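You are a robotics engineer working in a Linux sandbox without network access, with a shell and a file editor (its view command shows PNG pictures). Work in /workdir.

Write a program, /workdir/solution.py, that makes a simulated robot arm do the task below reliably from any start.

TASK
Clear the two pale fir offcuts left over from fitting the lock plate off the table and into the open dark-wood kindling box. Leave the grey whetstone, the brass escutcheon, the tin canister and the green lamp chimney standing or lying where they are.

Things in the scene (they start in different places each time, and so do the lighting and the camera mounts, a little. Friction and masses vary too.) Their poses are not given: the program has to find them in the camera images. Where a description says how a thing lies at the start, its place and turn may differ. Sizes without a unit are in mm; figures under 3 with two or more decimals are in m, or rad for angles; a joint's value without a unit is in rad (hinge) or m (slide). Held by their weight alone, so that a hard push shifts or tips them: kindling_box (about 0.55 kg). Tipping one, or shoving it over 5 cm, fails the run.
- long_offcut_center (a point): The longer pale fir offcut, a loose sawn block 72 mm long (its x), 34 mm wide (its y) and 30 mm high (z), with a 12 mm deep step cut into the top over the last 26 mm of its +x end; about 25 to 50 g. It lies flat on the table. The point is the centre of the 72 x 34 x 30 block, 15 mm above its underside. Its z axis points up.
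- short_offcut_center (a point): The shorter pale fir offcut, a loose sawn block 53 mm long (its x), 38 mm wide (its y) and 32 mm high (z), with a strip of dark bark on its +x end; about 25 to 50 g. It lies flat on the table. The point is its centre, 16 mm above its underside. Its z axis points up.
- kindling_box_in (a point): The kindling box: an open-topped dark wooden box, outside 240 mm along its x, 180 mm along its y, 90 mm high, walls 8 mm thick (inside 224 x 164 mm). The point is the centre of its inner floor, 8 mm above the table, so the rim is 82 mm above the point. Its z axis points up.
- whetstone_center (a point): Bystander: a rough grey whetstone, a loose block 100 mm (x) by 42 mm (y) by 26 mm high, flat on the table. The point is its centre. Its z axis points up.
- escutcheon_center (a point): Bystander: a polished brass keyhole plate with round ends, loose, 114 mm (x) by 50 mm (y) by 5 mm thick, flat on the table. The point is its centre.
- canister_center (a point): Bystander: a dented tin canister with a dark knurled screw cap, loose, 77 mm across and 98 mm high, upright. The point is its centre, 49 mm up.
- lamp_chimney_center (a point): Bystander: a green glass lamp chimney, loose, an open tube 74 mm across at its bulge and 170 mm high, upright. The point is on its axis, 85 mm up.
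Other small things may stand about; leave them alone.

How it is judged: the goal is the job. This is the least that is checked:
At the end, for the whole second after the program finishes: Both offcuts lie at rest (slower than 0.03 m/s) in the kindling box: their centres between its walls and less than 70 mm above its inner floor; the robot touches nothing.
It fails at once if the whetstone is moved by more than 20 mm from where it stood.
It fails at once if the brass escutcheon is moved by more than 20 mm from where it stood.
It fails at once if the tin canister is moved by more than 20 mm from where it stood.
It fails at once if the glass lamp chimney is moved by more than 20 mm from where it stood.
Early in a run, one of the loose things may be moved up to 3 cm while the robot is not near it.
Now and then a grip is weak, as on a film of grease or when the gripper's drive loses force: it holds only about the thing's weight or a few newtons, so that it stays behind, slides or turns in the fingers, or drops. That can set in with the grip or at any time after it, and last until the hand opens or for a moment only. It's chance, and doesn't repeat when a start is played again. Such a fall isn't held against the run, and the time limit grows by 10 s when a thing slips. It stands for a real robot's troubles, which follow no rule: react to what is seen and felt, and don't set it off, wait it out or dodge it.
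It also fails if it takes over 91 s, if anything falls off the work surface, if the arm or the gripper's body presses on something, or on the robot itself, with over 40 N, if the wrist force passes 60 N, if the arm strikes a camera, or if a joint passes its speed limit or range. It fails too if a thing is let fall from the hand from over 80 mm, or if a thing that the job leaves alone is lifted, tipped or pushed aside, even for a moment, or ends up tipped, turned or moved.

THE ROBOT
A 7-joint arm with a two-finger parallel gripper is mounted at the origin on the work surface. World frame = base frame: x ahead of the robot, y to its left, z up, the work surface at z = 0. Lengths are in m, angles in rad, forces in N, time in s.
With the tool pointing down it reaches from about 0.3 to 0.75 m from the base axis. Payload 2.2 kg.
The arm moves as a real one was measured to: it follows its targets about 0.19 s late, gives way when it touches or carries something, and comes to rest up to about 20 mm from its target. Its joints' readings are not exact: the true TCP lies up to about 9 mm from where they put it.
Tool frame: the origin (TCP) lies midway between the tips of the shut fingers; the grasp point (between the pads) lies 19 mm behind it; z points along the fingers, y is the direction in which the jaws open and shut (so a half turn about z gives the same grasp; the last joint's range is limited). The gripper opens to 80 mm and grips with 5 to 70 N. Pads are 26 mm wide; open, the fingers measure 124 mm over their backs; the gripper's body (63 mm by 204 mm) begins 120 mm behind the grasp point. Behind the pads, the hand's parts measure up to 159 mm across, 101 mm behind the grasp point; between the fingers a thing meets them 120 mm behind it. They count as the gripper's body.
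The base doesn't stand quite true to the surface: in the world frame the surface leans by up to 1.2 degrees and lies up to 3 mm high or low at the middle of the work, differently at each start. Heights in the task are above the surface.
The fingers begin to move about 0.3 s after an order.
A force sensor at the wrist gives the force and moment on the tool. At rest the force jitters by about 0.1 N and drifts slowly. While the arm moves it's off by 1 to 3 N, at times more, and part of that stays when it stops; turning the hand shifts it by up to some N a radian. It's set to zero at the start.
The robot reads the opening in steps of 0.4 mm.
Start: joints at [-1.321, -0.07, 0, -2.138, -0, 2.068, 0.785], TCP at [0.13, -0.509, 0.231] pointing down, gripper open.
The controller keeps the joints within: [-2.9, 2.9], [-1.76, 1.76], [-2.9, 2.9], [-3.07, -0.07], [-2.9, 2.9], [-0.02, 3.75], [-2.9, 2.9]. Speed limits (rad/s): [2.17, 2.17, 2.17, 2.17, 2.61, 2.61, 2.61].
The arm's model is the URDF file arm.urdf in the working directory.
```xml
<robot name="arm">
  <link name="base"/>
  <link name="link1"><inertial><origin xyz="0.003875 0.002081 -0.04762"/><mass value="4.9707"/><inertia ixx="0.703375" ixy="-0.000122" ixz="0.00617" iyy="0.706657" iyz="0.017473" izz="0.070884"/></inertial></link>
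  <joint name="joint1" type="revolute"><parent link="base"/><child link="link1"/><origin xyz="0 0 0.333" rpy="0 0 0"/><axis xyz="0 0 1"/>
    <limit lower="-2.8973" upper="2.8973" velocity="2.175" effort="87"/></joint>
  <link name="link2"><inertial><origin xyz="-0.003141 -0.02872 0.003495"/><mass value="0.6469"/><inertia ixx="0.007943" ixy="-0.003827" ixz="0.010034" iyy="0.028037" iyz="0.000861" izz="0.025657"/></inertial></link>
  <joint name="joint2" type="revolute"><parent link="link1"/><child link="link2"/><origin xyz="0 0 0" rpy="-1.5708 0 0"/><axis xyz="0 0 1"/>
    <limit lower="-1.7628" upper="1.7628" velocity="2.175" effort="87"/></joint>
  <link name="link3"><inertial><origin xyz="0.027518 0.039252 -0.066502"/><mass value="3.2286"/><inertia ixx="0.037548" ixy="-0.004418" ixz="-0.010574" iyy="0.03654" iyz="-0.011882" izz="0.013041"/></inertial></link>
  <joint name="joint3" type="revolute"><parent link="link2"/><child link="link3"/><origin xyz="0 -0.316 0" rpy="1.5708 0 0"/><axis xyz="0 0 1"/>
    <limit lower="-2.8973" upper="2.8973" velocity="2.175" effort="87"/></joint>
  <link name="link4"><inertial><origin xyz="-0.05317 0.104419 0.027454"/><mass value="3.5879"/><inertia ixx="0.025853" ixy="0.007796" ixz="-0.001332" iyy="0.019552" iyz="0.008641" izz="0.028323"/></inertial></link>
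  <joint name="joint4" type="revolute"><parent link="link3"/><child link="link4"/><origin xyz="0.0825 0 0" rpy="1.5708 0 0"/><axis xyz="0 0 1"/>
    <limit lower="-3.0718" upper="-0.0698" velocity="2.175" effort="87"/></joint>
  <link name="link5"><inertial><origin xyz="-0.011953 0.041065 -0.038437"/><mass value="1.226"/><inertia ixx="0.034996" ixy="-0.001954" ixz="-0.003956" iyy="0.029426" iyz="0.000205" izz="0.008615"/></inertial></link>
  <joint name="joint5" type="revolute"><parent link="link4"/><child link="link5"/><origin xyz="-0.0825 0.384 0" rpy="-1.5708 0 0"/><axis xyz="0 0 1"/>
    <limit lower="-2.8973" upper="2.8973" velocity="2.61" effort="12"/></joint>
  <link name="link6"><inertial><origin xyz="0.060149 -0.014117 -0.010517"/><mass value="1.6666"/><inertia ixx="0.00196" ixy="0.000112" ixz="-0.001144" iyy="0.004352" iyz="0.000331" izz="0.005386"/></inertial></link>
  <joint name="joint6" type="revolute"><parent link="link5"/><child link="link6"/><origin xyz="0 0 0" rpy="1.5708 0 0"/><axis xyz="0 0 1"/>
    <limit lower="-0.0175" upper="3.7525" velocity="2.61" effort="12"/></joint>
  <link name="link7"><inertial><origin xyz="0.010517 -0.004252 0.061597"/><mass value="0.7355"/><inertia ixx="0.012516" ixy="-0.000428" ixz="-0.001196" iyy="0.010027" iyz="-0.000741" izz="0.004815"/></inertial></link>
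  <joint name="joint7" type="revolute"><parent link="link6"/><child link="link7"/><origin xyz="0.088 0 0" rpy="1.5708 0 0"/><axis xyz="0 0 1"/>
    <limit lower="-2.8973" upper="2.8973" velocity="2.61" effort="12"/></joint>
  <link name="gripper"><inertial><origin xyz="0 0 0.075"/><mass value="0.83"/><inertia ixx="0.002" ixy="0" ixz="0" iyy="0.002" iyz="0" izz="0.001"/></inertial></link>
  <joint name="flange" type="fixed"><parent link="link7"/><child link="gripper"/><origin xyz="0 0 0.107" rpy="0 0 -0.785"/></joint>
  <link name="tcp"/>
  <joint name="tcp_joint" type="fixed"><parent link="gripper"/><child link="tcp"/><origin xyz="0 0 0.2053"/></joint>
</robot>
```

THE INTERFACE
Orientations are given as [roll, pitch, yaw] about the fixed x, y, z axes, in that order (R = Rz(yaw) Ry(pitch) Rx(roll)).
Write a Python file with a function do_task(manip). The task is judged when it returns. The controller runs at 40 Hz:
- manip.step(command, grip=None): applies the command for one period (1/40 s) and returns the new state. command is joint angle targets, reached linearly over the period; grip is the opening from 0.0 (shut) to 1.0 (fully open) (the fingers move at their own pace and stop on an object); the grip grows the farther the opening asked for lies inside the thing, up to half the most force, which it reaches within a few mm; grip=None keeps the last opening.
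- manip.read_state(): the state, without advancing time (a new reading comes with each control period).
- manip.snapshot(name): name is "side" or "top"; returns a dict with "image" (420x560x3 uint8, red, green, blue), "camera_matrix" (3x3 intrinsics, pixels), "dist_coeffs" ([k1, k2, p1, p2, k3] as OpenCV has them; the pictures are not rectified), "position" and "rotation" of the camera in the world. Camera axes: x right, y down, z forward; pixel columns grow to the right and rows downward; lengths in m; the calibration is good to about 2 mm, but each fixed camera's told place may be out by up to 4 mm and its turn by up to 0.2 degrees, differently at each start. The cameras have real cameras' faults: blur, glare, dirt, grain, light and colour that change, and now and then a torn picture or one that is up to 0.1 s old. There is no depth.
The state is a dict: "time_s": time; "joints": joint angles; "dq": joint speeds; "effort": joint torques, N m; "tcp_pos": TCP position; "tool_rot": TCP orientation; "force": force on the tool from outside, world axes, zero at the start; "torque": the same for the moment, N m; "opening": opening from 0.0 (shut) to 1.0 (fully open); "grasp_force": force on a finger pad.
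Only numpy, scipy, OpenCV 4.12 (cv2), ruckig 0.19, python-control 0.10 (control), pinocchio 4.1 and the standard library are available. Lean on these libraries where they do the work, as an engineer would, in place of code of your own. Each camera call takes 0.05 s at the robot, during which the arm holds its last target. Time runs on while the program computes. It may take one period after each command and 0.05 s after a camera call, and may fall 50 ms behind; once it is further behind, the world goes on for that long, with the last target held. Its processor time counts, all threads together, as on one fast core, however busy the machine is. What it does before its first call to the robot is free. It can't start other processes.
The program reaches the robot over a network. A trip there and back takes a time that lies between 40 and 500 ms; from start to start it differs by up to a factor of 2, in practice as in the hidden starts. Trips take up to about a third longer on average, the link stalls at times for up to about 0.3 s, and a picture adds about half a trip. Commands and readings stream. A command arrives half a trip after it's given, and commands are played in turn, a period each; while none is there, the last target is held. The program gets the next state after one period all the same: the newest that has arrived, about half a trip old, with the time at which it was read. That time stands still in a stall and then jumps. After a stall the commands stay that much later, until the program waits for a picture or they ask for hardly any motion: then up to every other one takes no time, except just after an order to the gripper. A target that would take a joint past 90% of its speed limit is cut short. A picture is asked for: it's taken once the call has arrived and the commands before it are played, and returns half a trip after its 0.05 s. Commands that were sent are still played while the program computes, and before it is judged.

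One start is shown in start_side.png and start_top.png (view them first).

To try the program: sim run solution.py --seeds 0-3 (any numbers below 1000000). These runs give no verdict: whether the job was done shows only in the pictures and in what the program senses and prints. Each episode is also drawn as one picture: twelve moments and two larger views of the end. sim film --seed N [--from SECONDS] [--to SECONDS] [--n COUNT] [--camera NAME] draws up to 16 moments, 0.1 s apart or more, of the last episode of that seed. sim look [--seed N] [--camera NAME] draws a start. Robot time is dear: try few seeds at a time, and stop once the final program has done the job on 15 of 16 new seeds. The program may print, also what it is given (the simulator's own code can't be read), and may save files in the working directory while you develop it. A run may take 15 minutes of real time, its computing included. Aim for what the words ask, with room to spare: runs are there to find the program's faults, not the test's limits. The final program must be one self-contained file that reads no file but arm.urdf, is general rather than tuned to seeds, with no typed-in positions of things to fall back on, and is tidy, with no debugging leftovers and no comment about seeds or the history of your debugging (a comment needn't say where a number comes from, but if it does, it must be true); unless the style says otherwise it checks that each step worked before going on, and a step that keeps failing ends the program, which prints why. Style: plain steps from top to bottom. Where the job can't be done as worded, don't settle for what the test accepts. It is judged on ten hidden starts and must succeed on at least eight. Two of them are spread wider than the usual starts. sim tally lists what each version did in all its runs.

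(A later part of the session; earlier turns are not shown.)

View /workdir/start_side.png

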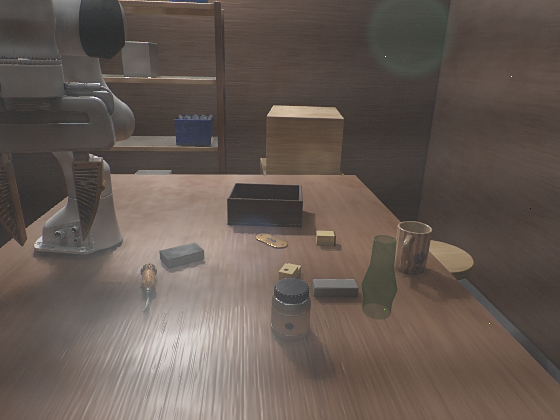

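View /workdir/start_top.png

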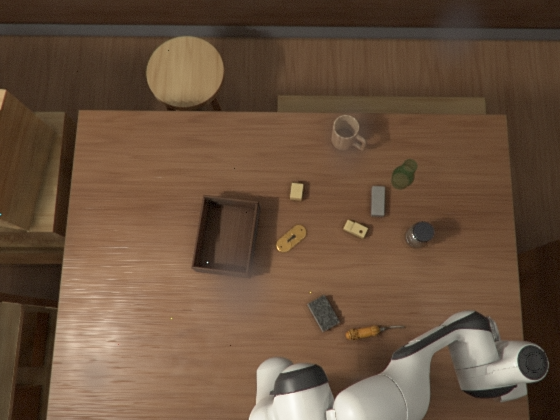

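```bash
cd /workdir; cat > lg.py <<'E'
import sys,pickle,numpy as np
np.set_printoptions(linewidth=220,suppress=True)
log,pics,ev=pickle.load(open(f'data/run_{sys.argv[1]}.pkl','rb')); a,b,n=float(sys.argv[2]),float(sys.argv[3]),int(sys.argv[4])
for c,g,s,p,q,o in log[::n]:
    if a<s['time_s']<b: print(f"{s['time_s']:.2f}",(p[:3]*1e3).round(0),((s['tcp_pos']-o-p[:3])*1e3).round(1),'e',((s['joints']-q)*1e3).round(0),'c',((c-q)*1e3).round(0),s['force'].round(1),round(s['opening']*80,1),round(s['grasp_force']),round(abs(s['dq']).max(),3))
E
python lg.py 0 14.6 36 7; python lg.py 0 45 55 7
python -c "
import pickle,cv2,numpy as np
log,pics,ev=pickle.load(open('data/run_0.pkl','rb'))
I=[p[1]['image'][170:300,220:380,::-1] for p in pics[:8]]; print([round(p[2]['opening'],2) for p in pics[:8]],[p[2]['tcp_pos'].round(3) for p in pics[:8:2]])
d=lambda a,b:(cv2.absdiff(a,b).astype(int)*4).clip(0,255).astype('u1')
cv2.imwrite('m0.png',cv2.resize(np.vstack([np.hstack([I[0],I[2],d(I[0],I[2])]),np.hstack([I[4],I[6],d(I[4],I[6])])]),None,fx=4,fy=4))"
```

View /workdir/m0.png

```text
14.88 [ 83. 351. 229.] [-8.  -6.  -8.1] e [ 12.  -0.  10. -17.  -0.  -1.   7.] c [-10.  14.   0.  12.  -0. -13.  -6.] [0.3 0.6 0.1] 79.9 0 0.001
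15.06 [107. 351. 224.] [-32.1  -5.6  -3.4] e [ 76. -26.   9. -24.  -0. -20.  23.] c [-10.  14.   0.  12.  -0.  20. -18.] [-0.   0.7  0.3] 79.9 0 0.003
15.11 [154. 346. 216.] [-78.4  -0.3   5.5] e [198. -75.   9. -38.   0. -56.  53.] c [-10.  14.   0.  12.  -0.  20. -18.] [0.  0.7 0.1] 79.9 0 0.026
15.43 [220. 328. 203.] [-124.3   19.1   19.2] e [ 323. -134.   -2.  -51.    0.  -92.   82.] c [-10.  14.   0.  12.  -0.  20. -18.] [ 0.8  0.1 -0.1] 79.9 0 0.137
15.61 [287. 295. 190.] [-177.7   54.5   31.1] e [ 470. -194.   -2.  -74.    0. -118.  122.] c [-10.  14.   0.  12.  -0.  20. -18.] [-1.2  1.6  1.1] 79.9 0 0.384
15.78 [349. 248. 177.] [-197.5   96.6   37.8] e [ 540. -232.   -3.  -98.    0. -124.  141.] c [-10.  14.   0.  12.  -0.  20. -18.] [-0.9 -0.   1.3] 79.9 0 0.863
15.93 [404. 188. 163.] [-195.6  141.2   41.3] e [ 575. -250.   -5. -117.    0. -121.  143.] c [-10.  14.   0.  12.  -1.  20. -18.] [ 0.7  1.2 -0.1] 79.9 0 1.056
16.13 [443. 125. 152.] [-155.4  166.    37.2] e [ 522. -225.   -8. -118.    0.  -96.  123.] c [-10.  14.   0.  12.  -1.  20. -18.] [ 0.9  0.5 -0.2] 79.9 0 1.055
16.27 [463.  79. 144.] [-124.5  174.1   33.6] e [ 479. -203.   -9. -115.    0.  -80.  111.] c [-10.  14.   0.  12.  -1.  20. -18.] [ 1.5 -0.2 -0.1] 79.9 0 1.036
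16.48 [471.  57. 140.] [-69.6 128.6  21.7] e [ 321. -135.  -10.  -85.    0.  -44.   71.] c [-10.  14.   0.  12.  -1.  20. -18.] [-1.3  0.2  0.3] 79.9 0 1.015
17.49 [472.  55. 140.] [ 0.8 -5.7 -5.1] e [ -3.  12. -10.  -1.   0.   9. -10.] c [-10.  14.   0.  12.  -1.  20. -18.] [0.3 0.5 0.1] 79.9 0 0.001
17.63 [472.  55. 140.] [ 0.8 -5.7 -5.1] e [ -3.  12. -10.  -1.   0.   9. -10.] c [-10.  14.   0.  12.  -1.  20. -18.] [0.2 0.  0.1] 79.9 0 0.002
17.63 [472.  55. 140.] [ 0.8 -5.7 -5.1] e [ -3.  12. -10.  -1.   0.   9. -10.] c [-10.  14.   0.  12.  -1.  20. -18.] [0.2 0.  0.1] 79.9 0 0.002
18.02 [472.  55. 140.] [ 0.8 -5.7 -5.1] e [ -3.  12. -10.  -1.   0.   9. -10.] c [-8.  4.  9. 13. -1. 12. -9.] [0.4 0.3 0. ] 79.9 0 0.002
18.21 [472.  55. 140.] [ 0.8 -5.7 -5.1] e [ -3.  12. -10.  -1.   0.   9. -10.] c [-8.  4.  9. 13. -1. 12. -9.] [0.3 0.2 0. ] 79.9 0 0.002
18.36 [472.  55. 140.] [ 1.8 -3.3 -4.1] e [ -3.  12.  -5.   2.   0.   9. -10.] c [-8.  4.  9. 13. -1. 12. -9.] [0.7 0.1 0.4] 79.9 0 0.049
18.54 [472.  55. 139.] [ 2.7 -0.9 -2.5] e [ -3.  11.  -0.   5.   0.   7. -10.] c [-8.  4.  9. 11. -1. 12. -9.] [0.4 0.3 0.6] 79.9 0 0.004
18.74 [472.  55. 125.] [ 2.7 -0.9 12.1] e [ -3. -15.  -0.  18.   0. -32. -10.] c [ -8.   4.   9. -11.  -1.  12.  -9.] [ 0.3  0.3 -0. ] 79.9 0 0.001
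18.89 [472.  55.  92.] [ 2.7 -0.9 44.4] e [  -3.  -79.   -0.   43.    1. -120.  -11.] c [ -8.   4.   9. -11.  -2.  12.  -9.] [0.4 0.3 0.3] 79.9 0 0.001
19.07 [472.  55.  62.] [ 1.3 -1.1 73.2] e [  -3. -144.   -0.   55.    1. -202.  -11.] c [ -8.   4.   9. -11.  -2.  12.  -9.] [1.  0.5 1.2] 79.9 0 0.063
19.27 [472.  55.  50.] [-6.3 -1.9 63.1] e [  -3. -144.   -0.   29.    1. -189.  -11.] c [ -8.   4.   9. -11.  -2.  12.  -9.] [-0.2 -0.   1.3] 79.9 0 0.444
19.42 [472.  55.  50.] [-9.1 -2.3 34.6] e [  -3.  -91.   -0.    4.    1. -114.  -11.] c [ -8.   4.   9. -11.  -2.  12.  -9.] [ 0.   1.2 -0.1] 79.9 0 0.52
19.62 [472.  55.  50.] [-11.2  -2.5   0.5] e [ -3. -14.  -0.  -9.   1. -31. -11.] c [ -8.   4.   9. -11.  -2.  12.  -9.] [ 0.2  0.  -0.5] 79.9 0 0.301
19.77 [472.  55.  50.] [-11.6  -2.6 -10.5] e [ -3.  14.  -0.  -9.   1.  -7. -11.] c [ -8.   4.   9. -11.  -2.  12.  -9.] [ 0.7  0.1 -0.9] 79.9 0 0.06
19.96 [472.  55.  50.] [-11.   -2.5 -11.1] e [ -3.  16.  -0.  -9.   1.  -3. -11.] c [ -8.   4.   9. -11.  -2.  12.  -9.] [ 0.3 -0.   0.1] 79.9 0 0.006
20.13 [472.  55.  50.] [-10.9  -2.5 -11. ] e [ -3.  16.  -0.  -9.   1.  -3. -11.] c [ -8.   4.   9. -11.  -2.  12.  -9.] [0.7 0.1 0.2] 79.9 0 0.001
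20.31 [472.  55.  50.] [-10.8  -2.5 -11. ] e [ -3.  16.  -0.  -9.   1.  -3. -11.] c [-6. -9.  9. -3. -2. 15.  0.] [ 0.5  0.3 -0.1] 79.9 0 0.002
20.49 [472.  55.  50.] [-10.8  -2.5 -11. ] e [ -3.  16.  -0.  -9.   1.  -3. -11.] c [-6. -9.  9. -3. -2. 15.  0.] [ 0.4  0.4 -0.1] 79.9 0 0.001
20.67 [472.  55.  50.] [-6.3 -1.9 -8.8] e [ -3.  15.  -0.  -6.   1.   4. -11.] c [-6. -9.  9. -3. -2. 15.  0.] [0.3 0.1 0. ] 79.9 0 0.056
20.84 [472.  55.  50.] [-1.3 -1.4 -5. ] e [ -3.  12.  -0.   1.   1.   5. -11.] c [ -3. -20.   9.  -4.  -3.  11.   9.] [0.3 0.4 0.4] 79.9 0 0.011
21.02 [472.  55.  50.] [-0.9 -1.3 -4.5] e [ -3.  11.  -0.   1.   1.   5. -11.] c [ -3. -20.   9.  -4.  -3.  11.   9.] [0.1 0.2 0.2] 79.9 0 0.001
21.18 [472.  55.  50.] [-0.1 -1.1 -3.3] e [ -3.   9.   0.   1.   1.   5. -10.] c [ -3. -20.   9.  -4.  -3.  11.   9.] [0.6 0.3 0.5] 79.9 0 0.034
21.37 [472.  55.  50.] [ 1.4 -0.6 -0.8] e [ -3.   4.   1.   1.   1.   5. -10.] c [ -3. -20.   9.  -4.  -3.  11.   9.] [0.3 0.2 0.2] 79.9 0 0.015
21.54 [472.  55.  48.] [ 1.7 -0.6  2.1] e [ -3.  -3.   1.   2.   1.  -2. -10.] c [ -3. -20.   9.  -4.  -3.  11.   9.] [ 0.5  0.4 -0.2] 79.9 0 0.001
21.68 [472.  55.  43.] [ 1.7 -0.6  6.5] e [ -3. -14.   1.   3.   1. -13. -10.] c [ -3. -20.   9.  -4.  -3.  11.   9.] [0.3 0.3 0.1] 79.9 0 0.001
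21.85 [472.  55.  39.] [ 1.7 -0.6 10.9] e [ -3. -25.   1.   4.   1. -25. -10.] c [ -3. -20.   9.  -4.  -3.  11.   9.] [0.3 0.2 0.1] 79.9 0 0.001
22.07 [472.  55.  34.] [ 1.7 -0.6 15.2] e [ -3. -35.   1.   4.   1. -36. -10.] c [ -3. -20.   9.  -4.  -3.  11.   9.] [0.4 0.2 0.1] 79.9 0 0.011
22.22 [472.  55.  30.] [ 2.1 -0.6 18.2] e [ -3. -43.   1.   5.   1. -43. -10.] c [ -3. -20.   9.  -4.  -3.  11.   9.] [0.3 0.  0.4] 79.9 0 0.05
22.42 [472.  55.  26.] [ 2.1 -0.5 17.8] e [ -3. -42.   1.   4.   1. -42. -10.] c [ -3. -20.   9.  -4.  -3.  11.   9.] [ 0.5  0.3 -0.1] 79.9 0 0.068
22.57 [472.  55.  21.] [ 2.1 -0.5 17.9] e [ -3. -43.   1.   4.   1. -43. -10.] c [ -3. -20.   9.  -4.  -3.  11.   9.] [0.6 0.  0.2] 79.9 0 0.059
22.76 [472.  55.  17.] [ 2.3 -0.5 18.3] e [ -3. -44.   1.   4.   1. -44. -10.] c [ -3. -20.   9.  -3.  -3.  11.   9.] [0.4 0.2 0. ] 79.9 0 0.058
22.93 [472.  55.  13.] [ 2.4 -0.5 18.7] e [ -3. -45.   1.   4.   1. -44. -10.] c [ -3. -20.   9.  -3.  -3.  11.   9.] [0.5 0.3 0.4] 79.9 0 0.063
23.10 [472.  55.   8.] [ 2.5 -0.5 18.9] e [ -3. -46.   1.   3.   1. -45. -10.] c [ -3. -20.   9.  -2.  -3.  11.   9.] [0.4 0.1 0. ] 79.9 0 0.065
23.29 [472.  55.   4.] [ 2.6 -0.5 18.5] e [ -3. -45.   1.   3.   1. -43. -10.] c [ -3. -20.   9.  -1.  -3.  11.  10.] [0.5 0.2 0. ] 79.9 0 0.066
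23.42 [472.  55.  -1.] [ 2.8 -0.4 19.9] e [ -3. -49.   1.   2.   1. -46. -10.] c [ -3. -20.   9.   0.  -3.  11.  10.] [0.3 0.7 0.1] 79.9 0 0.068
23.64 [472.  55.  -5.] [ 3.1 -0.4 19. ] e [ -3. -47.   1.   1.   1. -42. -10.] c [ -3. -20.   9.   2.  -3.  11.  10.] [0.1 0.4 0.2] 79.9 0 0.067
23.81 [472.  55.  -9.] [ 3.4 -0.3 19.6] e [ -3. -49.   1.   0.   1. -41. -10.] c [ -3. -20.   9.   4.  -3.  11.  10.] [0.2 0.7 0. ] 79.9 0 0.067
23.98 [472.  55. -14.] [ 3.8 -0.2 20.3] e [ -3. -51.   1.  -1.   1. -41. -10.] c [ -3. -20.   9.   7.  -3.  11.  10.] [0.4 0.4 0.1] 79.9 0 0.07
24.16 [472.  55. -18.] [ 4.3 -0.2 20.8] e [ -3. -52.   1.  -3.   1. -38.  -9.] c [ -3. -20.   9.   9.  -3.  11.  10.] [ 0.2  0.4 -0.2] 79.9 0 0.07
24.34 [472.  55. -21.] [ 5.  -0.1 21.2] e [ -3. -54.   1.  -4.   1. -36.  -9.] c [ -3. -20.   9.  12.  -3.  11.  10.] [-2.1  0.3  6.1] 79.9 3 0.022
24.51 [472.  55. -12.] [ 5.2 -0.  12.4] e [ -3. -29.   1.  -1.   1. -13.  -6.] c [ -3. -48.   9.   6.  -3. -29.  10.] [-2.7  0.1  5.9] 79.9 3 0.009
24.68 [472.  55.   3.] [ 5.5  0.  -2.9] e [-3. 13.  1.  3.  1. 26. -4.] c [ -3. -48.   9.  -1.  -3. -29.  10.] [-3.9  0.   8.4] 79.9 4 0.01
24.84 [472.  55.   4.] [ 6.2  0.1 -3.5] e [-3. 15.  1.  3.  1. 29. -4.] c [ -3. -48.   9.  -1.  -3. -29.  10.] [-0.9 -0.   1.9] 79.9 1 0.019
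25.04 [472.  55.   4.] [5.8 0.3 0.9] e [-3.  4.  2.  5.  1. 13. -4.] c [ -3. -48.   9.  -1.  -3. -29.  10.] [ 0.8  0.2 -0.5] 79.9 0 0.143
25.21 [472.  55.   4.] [6.2 0.4 8. ] e [ -3. -14.   2.   5.   1.  -4.  -4.] c [ -3. -48.   9.  -1.  -3. -29.  10.] [0.3 0.3 0.4] 79.9 0 0.079
25.33 [472.  55.   4.] [ 6.5  0.5 10.4] e [ -3. -20.   2.   5.   1.  -9.  -4.] c [ -3. -48.   9.  -1.  -3. -29.  10.] [ 0.3 -0.1  0.3] 79.9 0 0.019
25.55 [472.  55.   4.] [ 6.3  0.4 10.5] e [ -3. -21.   2.   5.   1. -11.  -4.] c [ -3. -48.   9.  -1.  -3. -29.  10.] [0.2 0.1 0. ] 79.9 0 0.003
25.74 [472.  55.   4.] [ 6.3  0.4 10.6] e [ -3. -21.   2.   5.   1. -11.  -4.] c [ -3. -48.   9.  -1.  -3. -29.  10.] [0.1 0.2 0.3] 79.9 0 0.001
25.92 [472.  55.   4.] [ 6.3  0.4 10.5] e [ -3. -21.   2.   5.   1. -11.  -4.] c [ -3. -48.   9.  -1.  -3. -29.  10.] [0.4 0.2 0.2] 77.6 0 0.002
26.09 [472.  55.   4.] [ 6.3  0.4 10.5] e [ -3. -21.   2.   5.   1. -11.  -4.] c [ -3. -48.   9.  -1.  -3. -29.  10.] [0.3 0.4 0.3] 62.0 0 0.001
26.27 [472.  55.   4.] [ 6.3  0.4 10.5] e [ -3. -21.   2.   5.   1. -11.  -4.] c [ -3. -48.   9.  -1.  -3. -29.  10.] [0.5 0.2 0.1] 44.5 0 0.002
26.43 [472.  55.   4.] [ 6.3  0.5 10.6] e [ -3. -21.   2.   5.   1. -11.  -4.] c [ -3. -48.   9.  -1.  -3. -29.  10.] [0.4 0.3 0.3] 31.2 35 0.003
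26.62 [472.  55.   4.] [ 6.3  0.4 10.6] e [ -3. -21.   2.   5.   1. -11.  -4.] c [ -3. -48.   9.  -1.  -3. -29.  10.] [ 0.4 -0.1  0.2] 31.2 35 0.001
26.77 [472.  55.   5.] [6.3 0.5 9.1] e [ -3. -17.   2.   5.   1.  -7.  -4.] c [ -3. -48.   9.  -1.  -3. -29.  10.] [0.5 0.4 0.2] 31.2 35 0.002
26.96 [472.  55.  23.] [ 6.3  0.4 -8.4] e [-3. 29.  2.  6.  1. 38. -4.] c [ -3. -48.   9.  -4.  -3. -29.   9.] [0.3 0.1 0.2] 31.2 35 0.001
27.13 [472.  55.  57.] [  5.9   0.4 -41.7] e [ -3. 111.   2.   0.   1. 124.  -3.] c [ -3. -48.   9.   7.  -3. -29.   9.] [ 0.5 -0.2 -0.4] 31.2 35 0.065
27.32 [472.  55.  92.] [  3.5   0.1 -67.9] e [ -3. 165.   2. -15.   1. 185.  -3.] c [ -3. -48.   9.  20.  -3. -29.   9.] [ 0.1 -0.2 -1.7] 31.2 35 0.318
27.48 [472.  55. 124.] [  7.7   0.6 -73.2] e [ -3. 169.   2. -26.   0. 206.  -3.] c [ -3. -48.   9.  20.  -2. -29.   9.] [-0.8  0.1 -1.3] 31.2 35 0.507
27.63 [472.  55. 139.] [ 15.5   1.4 -47.9] e [ -3. 116.   2. -15.   0. 157.  -3.] c [ -3. -48.   9.  20.  -2. -29.   9.] [ 1.1 -1.6  0.4] 31.2 35 0.594
27.83 [472.  56. 140.] [14.3  1.  -4.2] e [-3. 24.  2.  6.  0. 51. -3.] c [ -2. -46.   9.  20.  -2. -29.   9.] [-0.5 -0.3  1.1] 31.2 35 0.438
28.01 [482.  64. 140.] [ 1.3 -7.5 17.7] e [-17. -55.   2. -22.   0.   5.  -6.] c [ 17. -20.   9.  20.  -2. -29.  13.] [0.4 0.9 0.7] 31.2 35 0.163
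28.09 [509.  88. 140.] [-26.7 -32.1  21.1] e [ -57. -148.    2. -125.    0.   15.  -12.] c [ 17. -20.   9.  20.  -2. -29.  26.] [0.1 0.3 0.8] 31.2 35 0.056
28.37 [550. 133. 140.] [-72.5 -66.8  13.2] e [-103. -264.    4. -298.    0.   51.  -21.] c [ 17. -20.   9.  20.  -2. -29.  45.] [-0.3  0.5 -0.7] 31.2 35 0.154
28.52 [593. 192. 140.] [-108.1 -112.7   10.6] e [-156. -391.    5. -495.   -0.  119.  -25.] c [ 17. -20.   9.  20.  -1. -29.  45.] [-1.   0.2 -0.2] 31.2 35 0.357
28.72 [622. 242. 140.] [-106.6 -129.8   16.2] e [-162. -435.    5. -576.   -0.  165.  -13.] c [ 17. -20.   9.  20.  -1. -29.  45.] [-0.3 -0.6 -0.4] 31.2 35 0.845
28.88 [636. 271. 140.] [ -83.6 -109.5   21.3] e [-126. -387.    7. -523.   -0.  164.    4.] c [ 17. -20.   9.  20.  -1. -29.  45.] [ 0.7 -1.9  0.9] 31.2 35 1.175
29.07 [639. 277. 140.] [-50.  -53.7  21. ] e [ -56. -248.    9. -332.   -0.  109.   22.] c [ 17. -20.   9.  20.  -1. -29.  45.] [ 1.6  2.3 -0.1] 31.2 35 1.14
29.24 [639. 277. 140.] [-27.7  -9.   15.9] e [  -5. -125.    9. -160.   -0.   53.   33.] c [ 17. -20.   9.  20.  -1. -29.  45.] [ 1.4  1.5 -0.3] 31.2 35 0.801
29.41 [639. 277. 140.] [-15.9  11.4  12. ] e [ 15. -57.   9. -62.  -0.  18.  36.] c [ 17. -20.   9.  20.  -1. -29.  45.] [ 0.7  1.5 -0.7] 31.2 35 0.373
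29.57 [639. 277. 140.] [-10.4  14.9  11.1] e [ 17. -32.   9. -25.  -0.   4.  36.] c [ 17. -20.   9.  20.  -1. -29.  45.] [ 0.8  0.3 -0.5] 31.2 35 0.111
29.77 [639. 277. 140.] [-9.  15.5 12.7] e [ 17. -28.   9. -15.  -0.  -3.  36.] c [ 17. -20.   9.  20.  -1. -29.  45.] [ 0.2  0.4 -0.3] 31.2 35 0.023
29.94 [639. 277. 140.] [-8.8 15.6 13.5] e [ 17. -28.   9. -13.  -0.  -5.  36.] c [  2.   4.   1.  32.  -1. -26.  15.] [ 0.2  0.3 -0.1] 31.2 35 0.003
30.12 [639. 277. 140.] [-8.1 13.6 12.1] e [ 16. -26.   7. -12.  -0.  -6.  36.] c [  2.   4.   1.  32.  -1. -26.  15.] [-0.   1.6  0.5] 31.2 35 0.069
30.28 [639. 277. 140.] [-4.4  4.1  4.2] e [  7. -11.   1.  -6.  -0.  -6.  32.] c [  2.   4.   1.  32.  -1. -26.  15.] [ 0.2  0.  -0.6] 31.2 35 0.082
30.46 [639. 277. 140.] [-2.6  1.6  0.9] e [ 3. -3.  1. -1. -0. -6. 30.] c [  2.   4.   1.  32.  -1. -26.  15.] [ 0.4  0.4 -0.3] 31.2 35 0.02
30.63 [639. 277. 140.] [-1.8  2.   1.8] e [ 3. -2.  1.  1. -0. -6. 30.] c [ -0.   7.   0.  33.  -1. -21. -11.] [ 0.5  0.5 -0.2] 31.2 35 0.01
30.82 [639. 277. 140.] [-1.4  2.1  2.2] e [ 3. -2.  1.  2. -0. -6. 22.] c [ -0.   7.   0.  33.  -1. -21. -11.] [0.1 0.3 0.1] 31.2 35 0.123
30.98 [639. 277. 140.] [-1.3  2.1  2.1] e [ 3. -2.  1.  2. -0. -6. 11.] c [ -0.   7.   0.  33.  -1. -21. -11.] [ 0.3  0.1 -0.5] 31.2 35 0.031
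31.15 [639. 277. 137.] [-1.4  2.1  4.7] e [  3.  -5.   1.   5.  -0. -11.   8.] c [ -0.   7.   0.  28.  -1. -10. -11.] [ 0.2  0.4 -0.1] 31.2 35 0.007
31.34 [639. 277. 117.] [-1.3  2.1 25.1] e [  3. -27.   1.  24.  -0. -52.   7.] c [ -0.   7.   0.   9.  -1.  19. -11.] [ 0.3  0.3 -0.2] 31.2 35 0.001
31.48 [639. 277.  83.] [-1.6  2.  58.6] e [   3.  -67.    1.   48.   -0. -118.    7.] c [ -0.   7.   0.   9.  -1.  19. -11.] [0.  0.2 0.4] 31.2 35 0.032
31.69 [639. 277.  54.] [ 1.2  3.2 69.1] e [   3.  -83.    1.   50.   -0. -131.    7.] c [ -0.   7.   0.   9.  -1.  19. -11.] [0.1 0.6 0.3] 31.2 35 0.307
31.82 [639. 277.  45.] [ 1.4  3.3 52.3] e [  3. -65.   1.  35.  -0. -99.   7.] c [ -0.   7.   0.   9.  -1.  19. -11.] [-0.2  0.6  0.8] 31.2 35 0.382
32.03 [639. 277.  45.] [0.4 2.9 9.8] e [  3.  -7.   1.  17.  -0. -27.   7.] c [ -0.   7.   0.   9.  -1.  19. -11.] [ 0.   1.  -1.7] 31.2 35 0.255
32.19 [639. 277.  45.] [ 0.3  2.8 -6.9] e [ 3. 19.  1. 15. -0. -2.  7.] c [ -0.   7.   0.   9.  -1.  19. -11.] [ 0.1  0.2 -1.1] 31.2 35 0.077
32.39 [639. 277.  45.] [ 1.   3.1 -8.5] e [ 3. 22.  1. 15. -0.  4.  7.] c [ -0.   7.   0.   9.  -1.  19. -11.] [ 0.2 -0.   0. ] 31.2 35 0.007
32.57 [639. 277.  42.] [ 1.2  3.2 -5.4] e [ 3. 18.  1. 16. -0. -1.  7.] c [ -0.   7.   0.   9.  -1.  19. -11.] [ 0.1  0.3 -0.1] 31.2 35 0.002
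32.74 [639. 277.  38.] [ 1.2  3.2 -1. ] e [ 3. 11.  1. 17. -0. -8.  7.] c [ -0.   7.   0.   9.  -1.  19. -11.] [ 0.2  0.4 -0.1] 31.2 35 0.003
32.89 [639. 277.  33.] [1.4 3.3 3.4] e [  3.   4.   1.  17.  -0. -15.   7.] c [ -0.   7.   0.   9.  -1.  19. -11.] [ 0.2  0.3 -0.1] 31.2 35 0.003
33.08 [639. 277.  29.] [1.6 3.4 7. ] e [  3.  -2.   1.  18.  -0. -20.   7.] c [ -0.   7.   0.   9.  -1.  19. -11.] [ 0.2 -0.1  0. ] 31.2 35 0.026
33.23 [639. 277.  24.] [1.7 3.4 8. ] e [  3.  -3.   1.  18.  -0. -22.   7.] c [ -0.   7.   0.   9.  -1.  19. -11.] [ 0.3  0.1 -0.1] 31.2 35 0.043
33.44 [639. 277.  20.] [1.6 3.4 6.4] e [  3.  -1.   1.  17.  -0. -20.   7.] c [ -0.   7.   0.   9.  -1.  19. -11.] [ 0.3  0.5 -0.3] 31.2 35 0.046
33.61 [639. 277.  16.] [2.  3.6 7.6] e [  3.  -3.   1.  17.  -0. -20.   7.] c [ -0.   7.   0.  10.  -1.  19. -11.] [0.1 0.3 2.7] 31.2 35 0.029
33.77 [639. 277.  20.] [2.4 3.7 3.4] e [  3.   4.   1.  17.  -0. -12.   7.] c [ -0.  -7.   0.   9.  -1.   5. -11.] [-0.8  0.2  3.8] 31.2 35 0.01
33.96 [639. 277.  26.] [ 2.8  3.9 -1.9] e [ 3. 13.  1. 17. -0. -1.  7.] c [ -0. -21.   0.  10.  -1. -12. -11.] [-0.8  0.1  4.9] 31.2 35 0.002
34.13 [639. 277.  26.] [ 2.9  4.  -1.6] e [ 3. 13.  1. 17. -0. -1.  7.] c [ -0. -21.   0.  10.  -1. -12. -11.] [0.2 0.1 0.2] 31.2 35 0.004
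34.27 [639. 277.  26.] [3.9 4.4 0.8] e [ 3.  9.  1. 17. -0. -1.  7.] c [ -0. -21.   0.  10.  -1. -12. -11.] [ 0.2 -0.2 -0.4] 31.2 35 0.046
34.49 [639. 277.  26.] [6.  5.3 6.2] e [ 3.  2.  1. 17. -0. -1.  7.] c [ -0. -21.   0.  10.  -1. -12. -11.] [0.1 0.5 0.1] 31.2 35 0.015
34.64 [639. 277.  26.] [6.2 5.4 6.6] e [ 3.  1.  1. 17. -0. -1.  7.] c [ -0. -21.   0.  10.  -1. -12. -11.] [0.2 0.4 0. ] 37.3 0 0.002
34.73 [639. 277.  26.] [6.2 5.4 6.6] e [ 3.  1.  1. 17. -0. -1.  7.] c [ -0. -21.   0.  10.  -1. -12. -11.] [ 0.3  0.3 -0.1] 45.3 0 0.002
35.02 [639. 277.  26.] [6.2 5.4 6.1] e [ 3.  2.  1. 17. -0. -0.  7.] c [ -0. -21.   0.  10.  -1. -14. -11.] [ 0.3  0.5 -0.1] 49.1 0 0.002
35.19 [639. 277.  41.] [ 6.2  5.4 -8.7] e [ 3. 25.  1. 16. -0. 25.  7.] c [ -0. -21.   0.  13.  -1. -21. -11.] [ 0.2  0.3 -0.1] 49.1 0 0.001
35.34 [639. 277.  79.] [  6.2   5.4 -46.4] e [ 3. 80.  1.  3. -0. 92.  7.] c [ -0. -21.   0.  33.  -1. -21. -11.] [ 0.5  0.3 -0. ] 49.1 0 0.003
35.54 [639. 277. 131.] [  5.5   5.1 -91.9] e [  3. 132.   1. -34.  -0. 178.   7.] c [ -0. -21.   0.  33.  -1. -21. -11.] [ 0.6  0.7 -2. ] 49.1 0 0.157
35.72 [639. 277. 182.] [  11.3    7.6 -109.4] e [  3. 137.   1. -73.  -0. 235.   7.] c [ -0. -21.   0.  33.  -1. -21. -11.] [ 0.4  1.6 -0.2] 49.1 0 0.456
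35.89 [639. 277. 217.] [ 13.7   8.7 -87.2] e [  3.  89.   1. -93.  -0. 215.   7.] c [ -0. -21.   0.  33.  -1. -21. -11.] [1.  1.6 1.3] 49.1 0 0.622
45.08 [ 626. -359.  230.] [ 2.4 -7.4  3.1] e [ -8.   3.   1.   8.  -2.  11. -31.] c [ -7.   9.   5.  27.  -9.   9. -21.] [0.4 1.2 0.3] 79.9 0 0.041
45.27 [ 626. -359.  230.] [ 3.4 -5.   1.2] e [ -5.   6.   1.   8.  -2.  11. -31.] c [-2.  5.  5. 20. -8. -0.  6.] [-0.5  0.4 -0.2] 79.9 0 0.002
45.42 [ 626. -359.  230.] [ 3.5 -5.   1.2] e [ -5.   6.   1.   8.  -2.  11. -31.] c [-2.  5.  5. 20. -8. -0.  6.] [-0.3  0.6  0.1] 79.9 0 0.002
45.61 [ 626. -359.  230.] [ 3.8 -4.5  1.2] e [ -4.   6.   1.   8.  -2.  11. -16.] c [-2.  5.  5. 20. -8. -0.  6.] [-0.2  0.6 -0.2] 79.9 0 0.052
45.78 [ 626. -359.  230.] [ 4.1 -4.   1.2] e [ -4.   6.   1.   8.  -2.  11. -11.] c [  1.   0.   4.  14.  -6. -10.  15.] [-0.4  0.5 -0.2] 79.9 0 0.013
45.88 [ 626. -359.  230.] [ 4.1 -3.9  1.2] e [ -3.   6.   1.   8.  -2.  11. -10.] c [  1.   0.   4.  14.  -6. -10.  15.] [-0.5  0.5  0.1] 79.9 0 0.005
46.15 [ 626. -359.  230.] [ 2.8 -2.7  0.5] e [-2.  6.  1.  8. -2.  5. -4.] c [  1.   0.   4.  14.  -6. -10.  15.] [-0.1  0.5  0.4] 79.9 0 0.033
46.33 [ 626. -359.  229.] [ 2.6 -1.7  1.7] e [-1.  5.  1. 10. -1. -0. -1.] c [  1.   0.   4.   9.  -7. -10.  17.] [-0.2  0.6  0.1] 79.9 0 0.008
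46.49 [ 626. -359.  211.] [ 2.6 -1.6 19.2] e [  0.  -6.   1.  38.   3. -38.  -9.] c [  1.   0.   4. -10. -11. -10.  34.] [-0.1  0.7 -0.1] 79.9 0 0.002
46.67 [ 626. -359.  178.] [ 0.2 -0.4 48.5] e [   3.  -32.    1.   76.   13. -109.  -23.] c [  1.   0.   4. -10. -11. -10.  51.] [0.1 0.8 1.9] 79.9 0 0.135
46.83 [ 626. -359.  142.] [-7.3  3.5 65.3] e [   6.  -59.    1.   87.   25. -173.  -24.] c [  1.   0.   4. -10. -11. -10.  51.] [-1.1  1.1 -0.5] 79.9 0 0.196
47.02 [ 626. -359.  107.] [-8.6  6.9 64. ] e [   8.  -73.    1.   66.   35. -176.  -11.] c [  1.   0.   4. -10. -11. -10.  51.] [-0.6  0.6 -0.1] 79.9 0 0.392
47.15 [ 626. -359.   75.] [-8.8  8.2 70.5] e [  11.  -93.    1.   52.   42. -185.  -14.] c [  1.   0.   4. -10. -11. -10.  51.] [-0.8  2.2 -1.3] 79.9 0 0.354
47.36 [ 626. -359.   59.] [-9.   9.9 47.5] e [  12.  -74.    1.   23.   36. -138.   -1.] c [  1.   0.   4. -10. -11. -10.  51.] [ 0.2 -0.5  0.2] 79.9 0 0.351
47.52 [ 626. -359.   59.] [-9.9 10.5 19. ] e [ 10. -38.   1.   4.  24. -84.  15.] c [  1.   0.   4. -10. -11. -10.  51.] [-0.8  2.4 -0.2] 79.9 0 0.316
47.72 [ 626. -359.   59.] [-10.8  10.7  -8.8] e [  8.   4.   1.  -3.  12. -39.  30.] c [  1.   0.   4. -10. -11. -10.  51.] [-0.2  0.3 -0.5] 79.9 0 0.13
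47.90 [ 626. -359.   59.] [-10.5  10.6 -14.1] e [  7.  13.   1.  -4.  11. -30.  33.] c [  1.   0.   4. -10. -11. -10.  51.] [-0.   1.   0.1] 79.9 0 0.02
48.08 [ 626. -359.   59.] [-10.   10.5 -13.9] e [  7.  13.   1.  -3.  11. -28.  33.] c [  1.   0.   4. -10. -11. -10.  51.] [-0.2  0.7  0.1] 79.9 0 0.006
48.25 [ 626. -359.   59.] [ -9.9  10.5 -13.9] e [  7.  13.   1.  -3.  11. -28.  33.] c [  1.   0.   4. -10. -11. -10.  51.] [-0.1  0.6  0.1] 79.9 0 0.002
48.40 [ 626. -359.   59.] [ -9.9  10.5 -13.9] e [  7.  13.   1.  -3.  11. -28.  33.] c [ -5. -11.   3.  -7. -20.  13.  23.] [-0.1  0.9  0.1] 79.9 0 0.001
48.58 [ 626. -359.   59.] [ -9.9  10.5 -13.9] e [  7.  13.   1.  -3.  11. -28.  33.] c [ -5. -11.   3.  -7. -20.  13.  23.] [-0.4  0.8 -0.1] 79.9 0 0.001
48.74 [ 626. -359.   59.] [ -7.2   8.7 -12.5] e [  6.  12.   1.  -3.   6. -18.  33.] c [ -5. -11.   3.  -7. -20.  13.  23.] [-0.2  0.2 -0.5] 79.9 0 0.216
48.93 [ 626. -359.   59.] [-1.9  2.8 -6.1] e [ 2.  8.  1. -1. -3. -2. 33.] c [ -5. -11.   3.  -7. -20.  13.  23.] [0.  0.5 0.4] 79.9 0 0.025
49.10 [ 626. -359.   59.] [-1.5  1.9 -4.7] e [ 1.  6.  1. -1. -4. -1. 33.] c [ -7. -17.   3.  -7. -17.  15.  -4.] [0.1 0.8 0.3] 79.9 0 0.003
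49.29 [ 626. -359.   59.] [-1.1  1.7 -4.3] e [ 1.  6.  1. -1. -4.  0. 28.] c [ -7. -17.   3.  -7. -17.  15.  -4.] [-0.4  1.   0.3] 79.9 0 0.128
49.48 [ 626. -359.   59.] [ 0.1  0.6 -1.5] e [ 1.  2.  1. -0. -4.  2. 15.] c [ -7. -17.   3.  -7. -17.  15.  -4.] [-0.   1.   0.3] 79.9 0 0.032
49.64 [ 626. -359.   58.] [ 0.4  0.3 -0.1] e [ 0.  0.  1. -0. -4.  1. 12.] c [ -7. -17.   3.  -7. -17.  15.  -4.] [-0.4  0.8  0.1] 79.9 0 0.009
49.83 [ 626. -359.   54.] [0.4 0.3 3.8] e [ 1. -6.  1.  0. -2. -6.  9.] c [ -7. -17.   3.  -7. -17.  15.  -4.] [-0.2  1.1  0.2] 79.9 0 0.002
50.00 [ 626. -359.   50.] [0.4 0.2 8.2] e [  1. -13.   1.   0.   0. -13.   6.] c [ -7. -17.   3.  -7. -17.  15.  -4.] [-0.3  0.8  0. ] 79.9 0 0.001
50.16 [ 626. -359.   45.] [ 0.4  0.3 12.6] e [  1. -20.   1.   1.   3. -20.   4.] c [ -7. -17.   3.  -7. -17.  15.  -4.] [-0.2  1.   0. ] 79.9 0 0.004
50.30 [ 626. -359.   41.] [ 0.3  0.2 16.8] e [  2. -27.   1.   1.   4. -27.   1.] c [ -7. -17.   3.  -7. -17.  15.  -4.] [-0.1  0.7  0.4] 79.9 0 0.011
50.52 [ 626. -359.   37.] [ 0.4  0.1 17.2] e [  2. -28.   1.   0.   4. -27.  -2.] c [ -7. -17.   3.  -6. -17.  15.  -4.] [0.2 1.  0.7] 79.9 0 0.043
50.70 [ 626. -359.   32.] [ 0.3  0.1 16.6] e [  2. -27.   1.   0.   5. -26.  -5.] c [ -7. -17.   3.  -6. -17.  15.  -4.] [0.5 0.8 0.5] 79.9 0 0.048
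50.83 [ 626. -359.   28.] [ 0.3  0.1 17.4] e [  2. -29.   1.  -0.   6. -27.  -7.] c [ -7. -17.   3.  -5. -17.  15.  -4.] [-0.5  0.7 -0.4] 79.9 0 0.043
51.03 [ 626. -359.   24.] [ 0.5  0.  17.2] e [  1. -29.   1.  -1.   6. -26. -10.] c [ -7. -17.   3.  -3. -17.  15.  -4.] [ 0.2  0.8 -0.4] 79.9 0 0.042
51.22 [ 626. -359.   19.] [ 0.7 -0.1 17.6] e [  1. -30.   1.  -2.   7. -25. -13.] c [ -7. -17.   3.  -2. -17.  15.  -4.] [-0.7  1.1  0.2] 79.9 0 0.041
51.38 [ 626. -359.   15.] [ 0.9 -0.1 18.2] e [  1. -31.   1.  -3.   8. -25. -16.] c [ -7. -17.   3.   0. -17.  15.  -4.] [0.  0.4 0.2] 79.9 0 0.042
51.58 [ 626. -359.   10.] [ 1.1 -0.2 18.6] e [  1. -32.   1.  -4.   8. -23. -19.] c [ -7. -17.   3.   2. -17.  15.  -4.] [-0.5  0.7  0.2] 79.9 0 0.04
51.75 [ 626. -359.    6.] [ 1.4 -0.4 19.6] e [  1. -34.   1.  -5.   9. -23. -21.] c [ -7. -17.   3.   5. -17.  15.  -4.] [-0.4  1.1  0.3] 79.9 0 0.043
51.92 [ 626. -359.    2.] [ 1.8 -0.5 20.8] e [  1. -37.   1.  -7.  10. -22. -24.] c [ -7. -17.   3.   8. -17.  15.  -4.] [-0.5  0.7 -0. ] 79.9 0 0.045
52.09 [ 626. -359.   -3.] [ 2.3 -0.7 21.8] e [  1. -39.   1.  -8.  10. -20. -27.] c [ -7. -17.   3.  11. -17.  15.  -4.] [-0.5  1.1 -0.3] 79.9 0 0.046
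52.27 [ 626. -359.   -7.] [ 2.8 -0.9 22.8] e [  0. -41.   1. -10.  11. -18. -29.] c [ -7. -17.   3.  14. -17.  15.  -4.] [-0.2  0.8  0.2] 79.9 0 0.044
52.44 [ 626. -359.  -11.] [ 3.3 -1.1 24.6] e [  0. -45.   1. -12.  11. -17. -30.] c [ -7. -17.   3.  17. -17.  15.  -4.] [-1.2  1.2  2.2] 79.9 1 0.023
52.62 [ 626. -359.  -16.] [ 3.9 -1.5 28.9] e [  1. -52.   1. -13.  12. -21. -32.] c [ -7. -17.   3.  17. -17.  15.  -4.] [-1.3  1.6  2.1] 79.9 1 0.021
52.79 [ 626. -359.  -20.] [ 4.3 -1.8 28.7] e [  1. -51.   1. -12.  10. -20. -31.] c [ -7. -19.   3.  17. -16.  13.  -5.] [-2.3  2.1  5. ] 79.9 2 0.008
52.98 [ 626. -359.   -6.] [ 4.4 -1.9 14.1] e [ -1. -23.   1.  -6.   1.   1. -21.] c [ -4. -45.   3.   4.   0. -25. -24.] [-3.1  3.3  6.8] 79.9 3 0.002
53.13 [ 626. -359.   11.] [ 4.8 -2.1 -2.4] e [ -2.   8.   1.  -0.  -9.  26. -10.] c [ -1. -45.   3.  -6.  11. -25. -40.] [-2.7  2.5  4.7] 79.9 3 0.024
53.32 [ 626. -359.   13.] [ 7.4 -3.8  0.2] e [ -2.   8.   1.   8. -10.  24.  -9.] c [ -1. -45.   3.  -7.  11. -25. -40.] [-0.3  0.6 -0.2] 79.9 0 0.083
53.50 [ 626. -359.   13.] [ 5.4 -5.   9.2] e [ -2.  -7.   1.   8. -10.   3. -12.] c [ -1. -45.   3.  -7.  11. -25. -40.] [-0.9  0.8  0.2] 79.9 0 0.107
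53.58 [ 626. -359.   13.] [ 5.2 -5.6 13.2] e [ -2. -14.   1.   7. -10.  -4. -13.] c [ -1. -45.   3.  -7.  11. -25. -40.] [-0.4  0.9  0.3] 79.9 0 0.073
53.84 [ 626. -359.   13.] [ 4.9 -5.9 16.8] e [ -2. -20.   1.   7. -10. -10. -14.] c [ -1. -45.   3.  -7.  11. -25. -40.] [-0.2  0.9  0.2] 79.9 0 0.002
53.98 [ 626. -359.   13.] [ 4.9 -5.8 16.7] e [ -2. -20.   1.   8. -10. -10. -14.] c [ -1. -45.   3.  -7.  11. -25. -40.] [0.  1.  0.1] 79.9 0 0.003
54.20 [ 626. -359.   13.] [ 4.8 -5.8 16.7] e [ -2. -20.   1.   7. -10. -11. -14.] c [ -1. -45.   3.  -7.  11. -25. -40.] [-0.2  0.9  0.2] 79.9 0 0.002
54.35 [ 626. -359.   13.] [ 4.8 -5.8 16.7] e [ -2. -20.   1.   7. -10. -11. -14.] c [ -1. -45.   3.  -7.  11. -25. -40.] [-0.4  0.7 -0. ] 79.9 0 0.001
54.53 [ 626. -359.   13.] [ 4.8 -5.8 16.7] e [ -2. -20.   1.   7. -10. -11. -14.] c [ -1. -45.   3.  -7.  11. -25. -40.] [-0.2  0.9  0.1] 65.8 0 0.002
54.70 [ 626. -359.   13.] [ 4.8 -5.8 16.7] e [ -2. -20.   1.   7. -10. -11. -14.] c [ -1. -45.   3.  -7.  11. -25. -40.] [-0.3  1.   0.9] 49.9 24 0.003
54.90 [ 626. -359.   13.] [ 7.  -5.5 21.4] e [ -0. -26.   1.   8. -10. -12. -15.] c [ -1. -45.   3.  -7.  11. -25. -40.] [0.2 1.2 2.7] 30.1 3 0.04
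[0.0, 0.0, 1.0, 1.0, 0.0, 0.0, 1.0, 1.0] [array([0.498, 0.004, 0.241]), array([0.498, 0.004, 0.241]), array([0.498, 0.004, 0.241]), array([0.498, 0.004, 0.241])]
```

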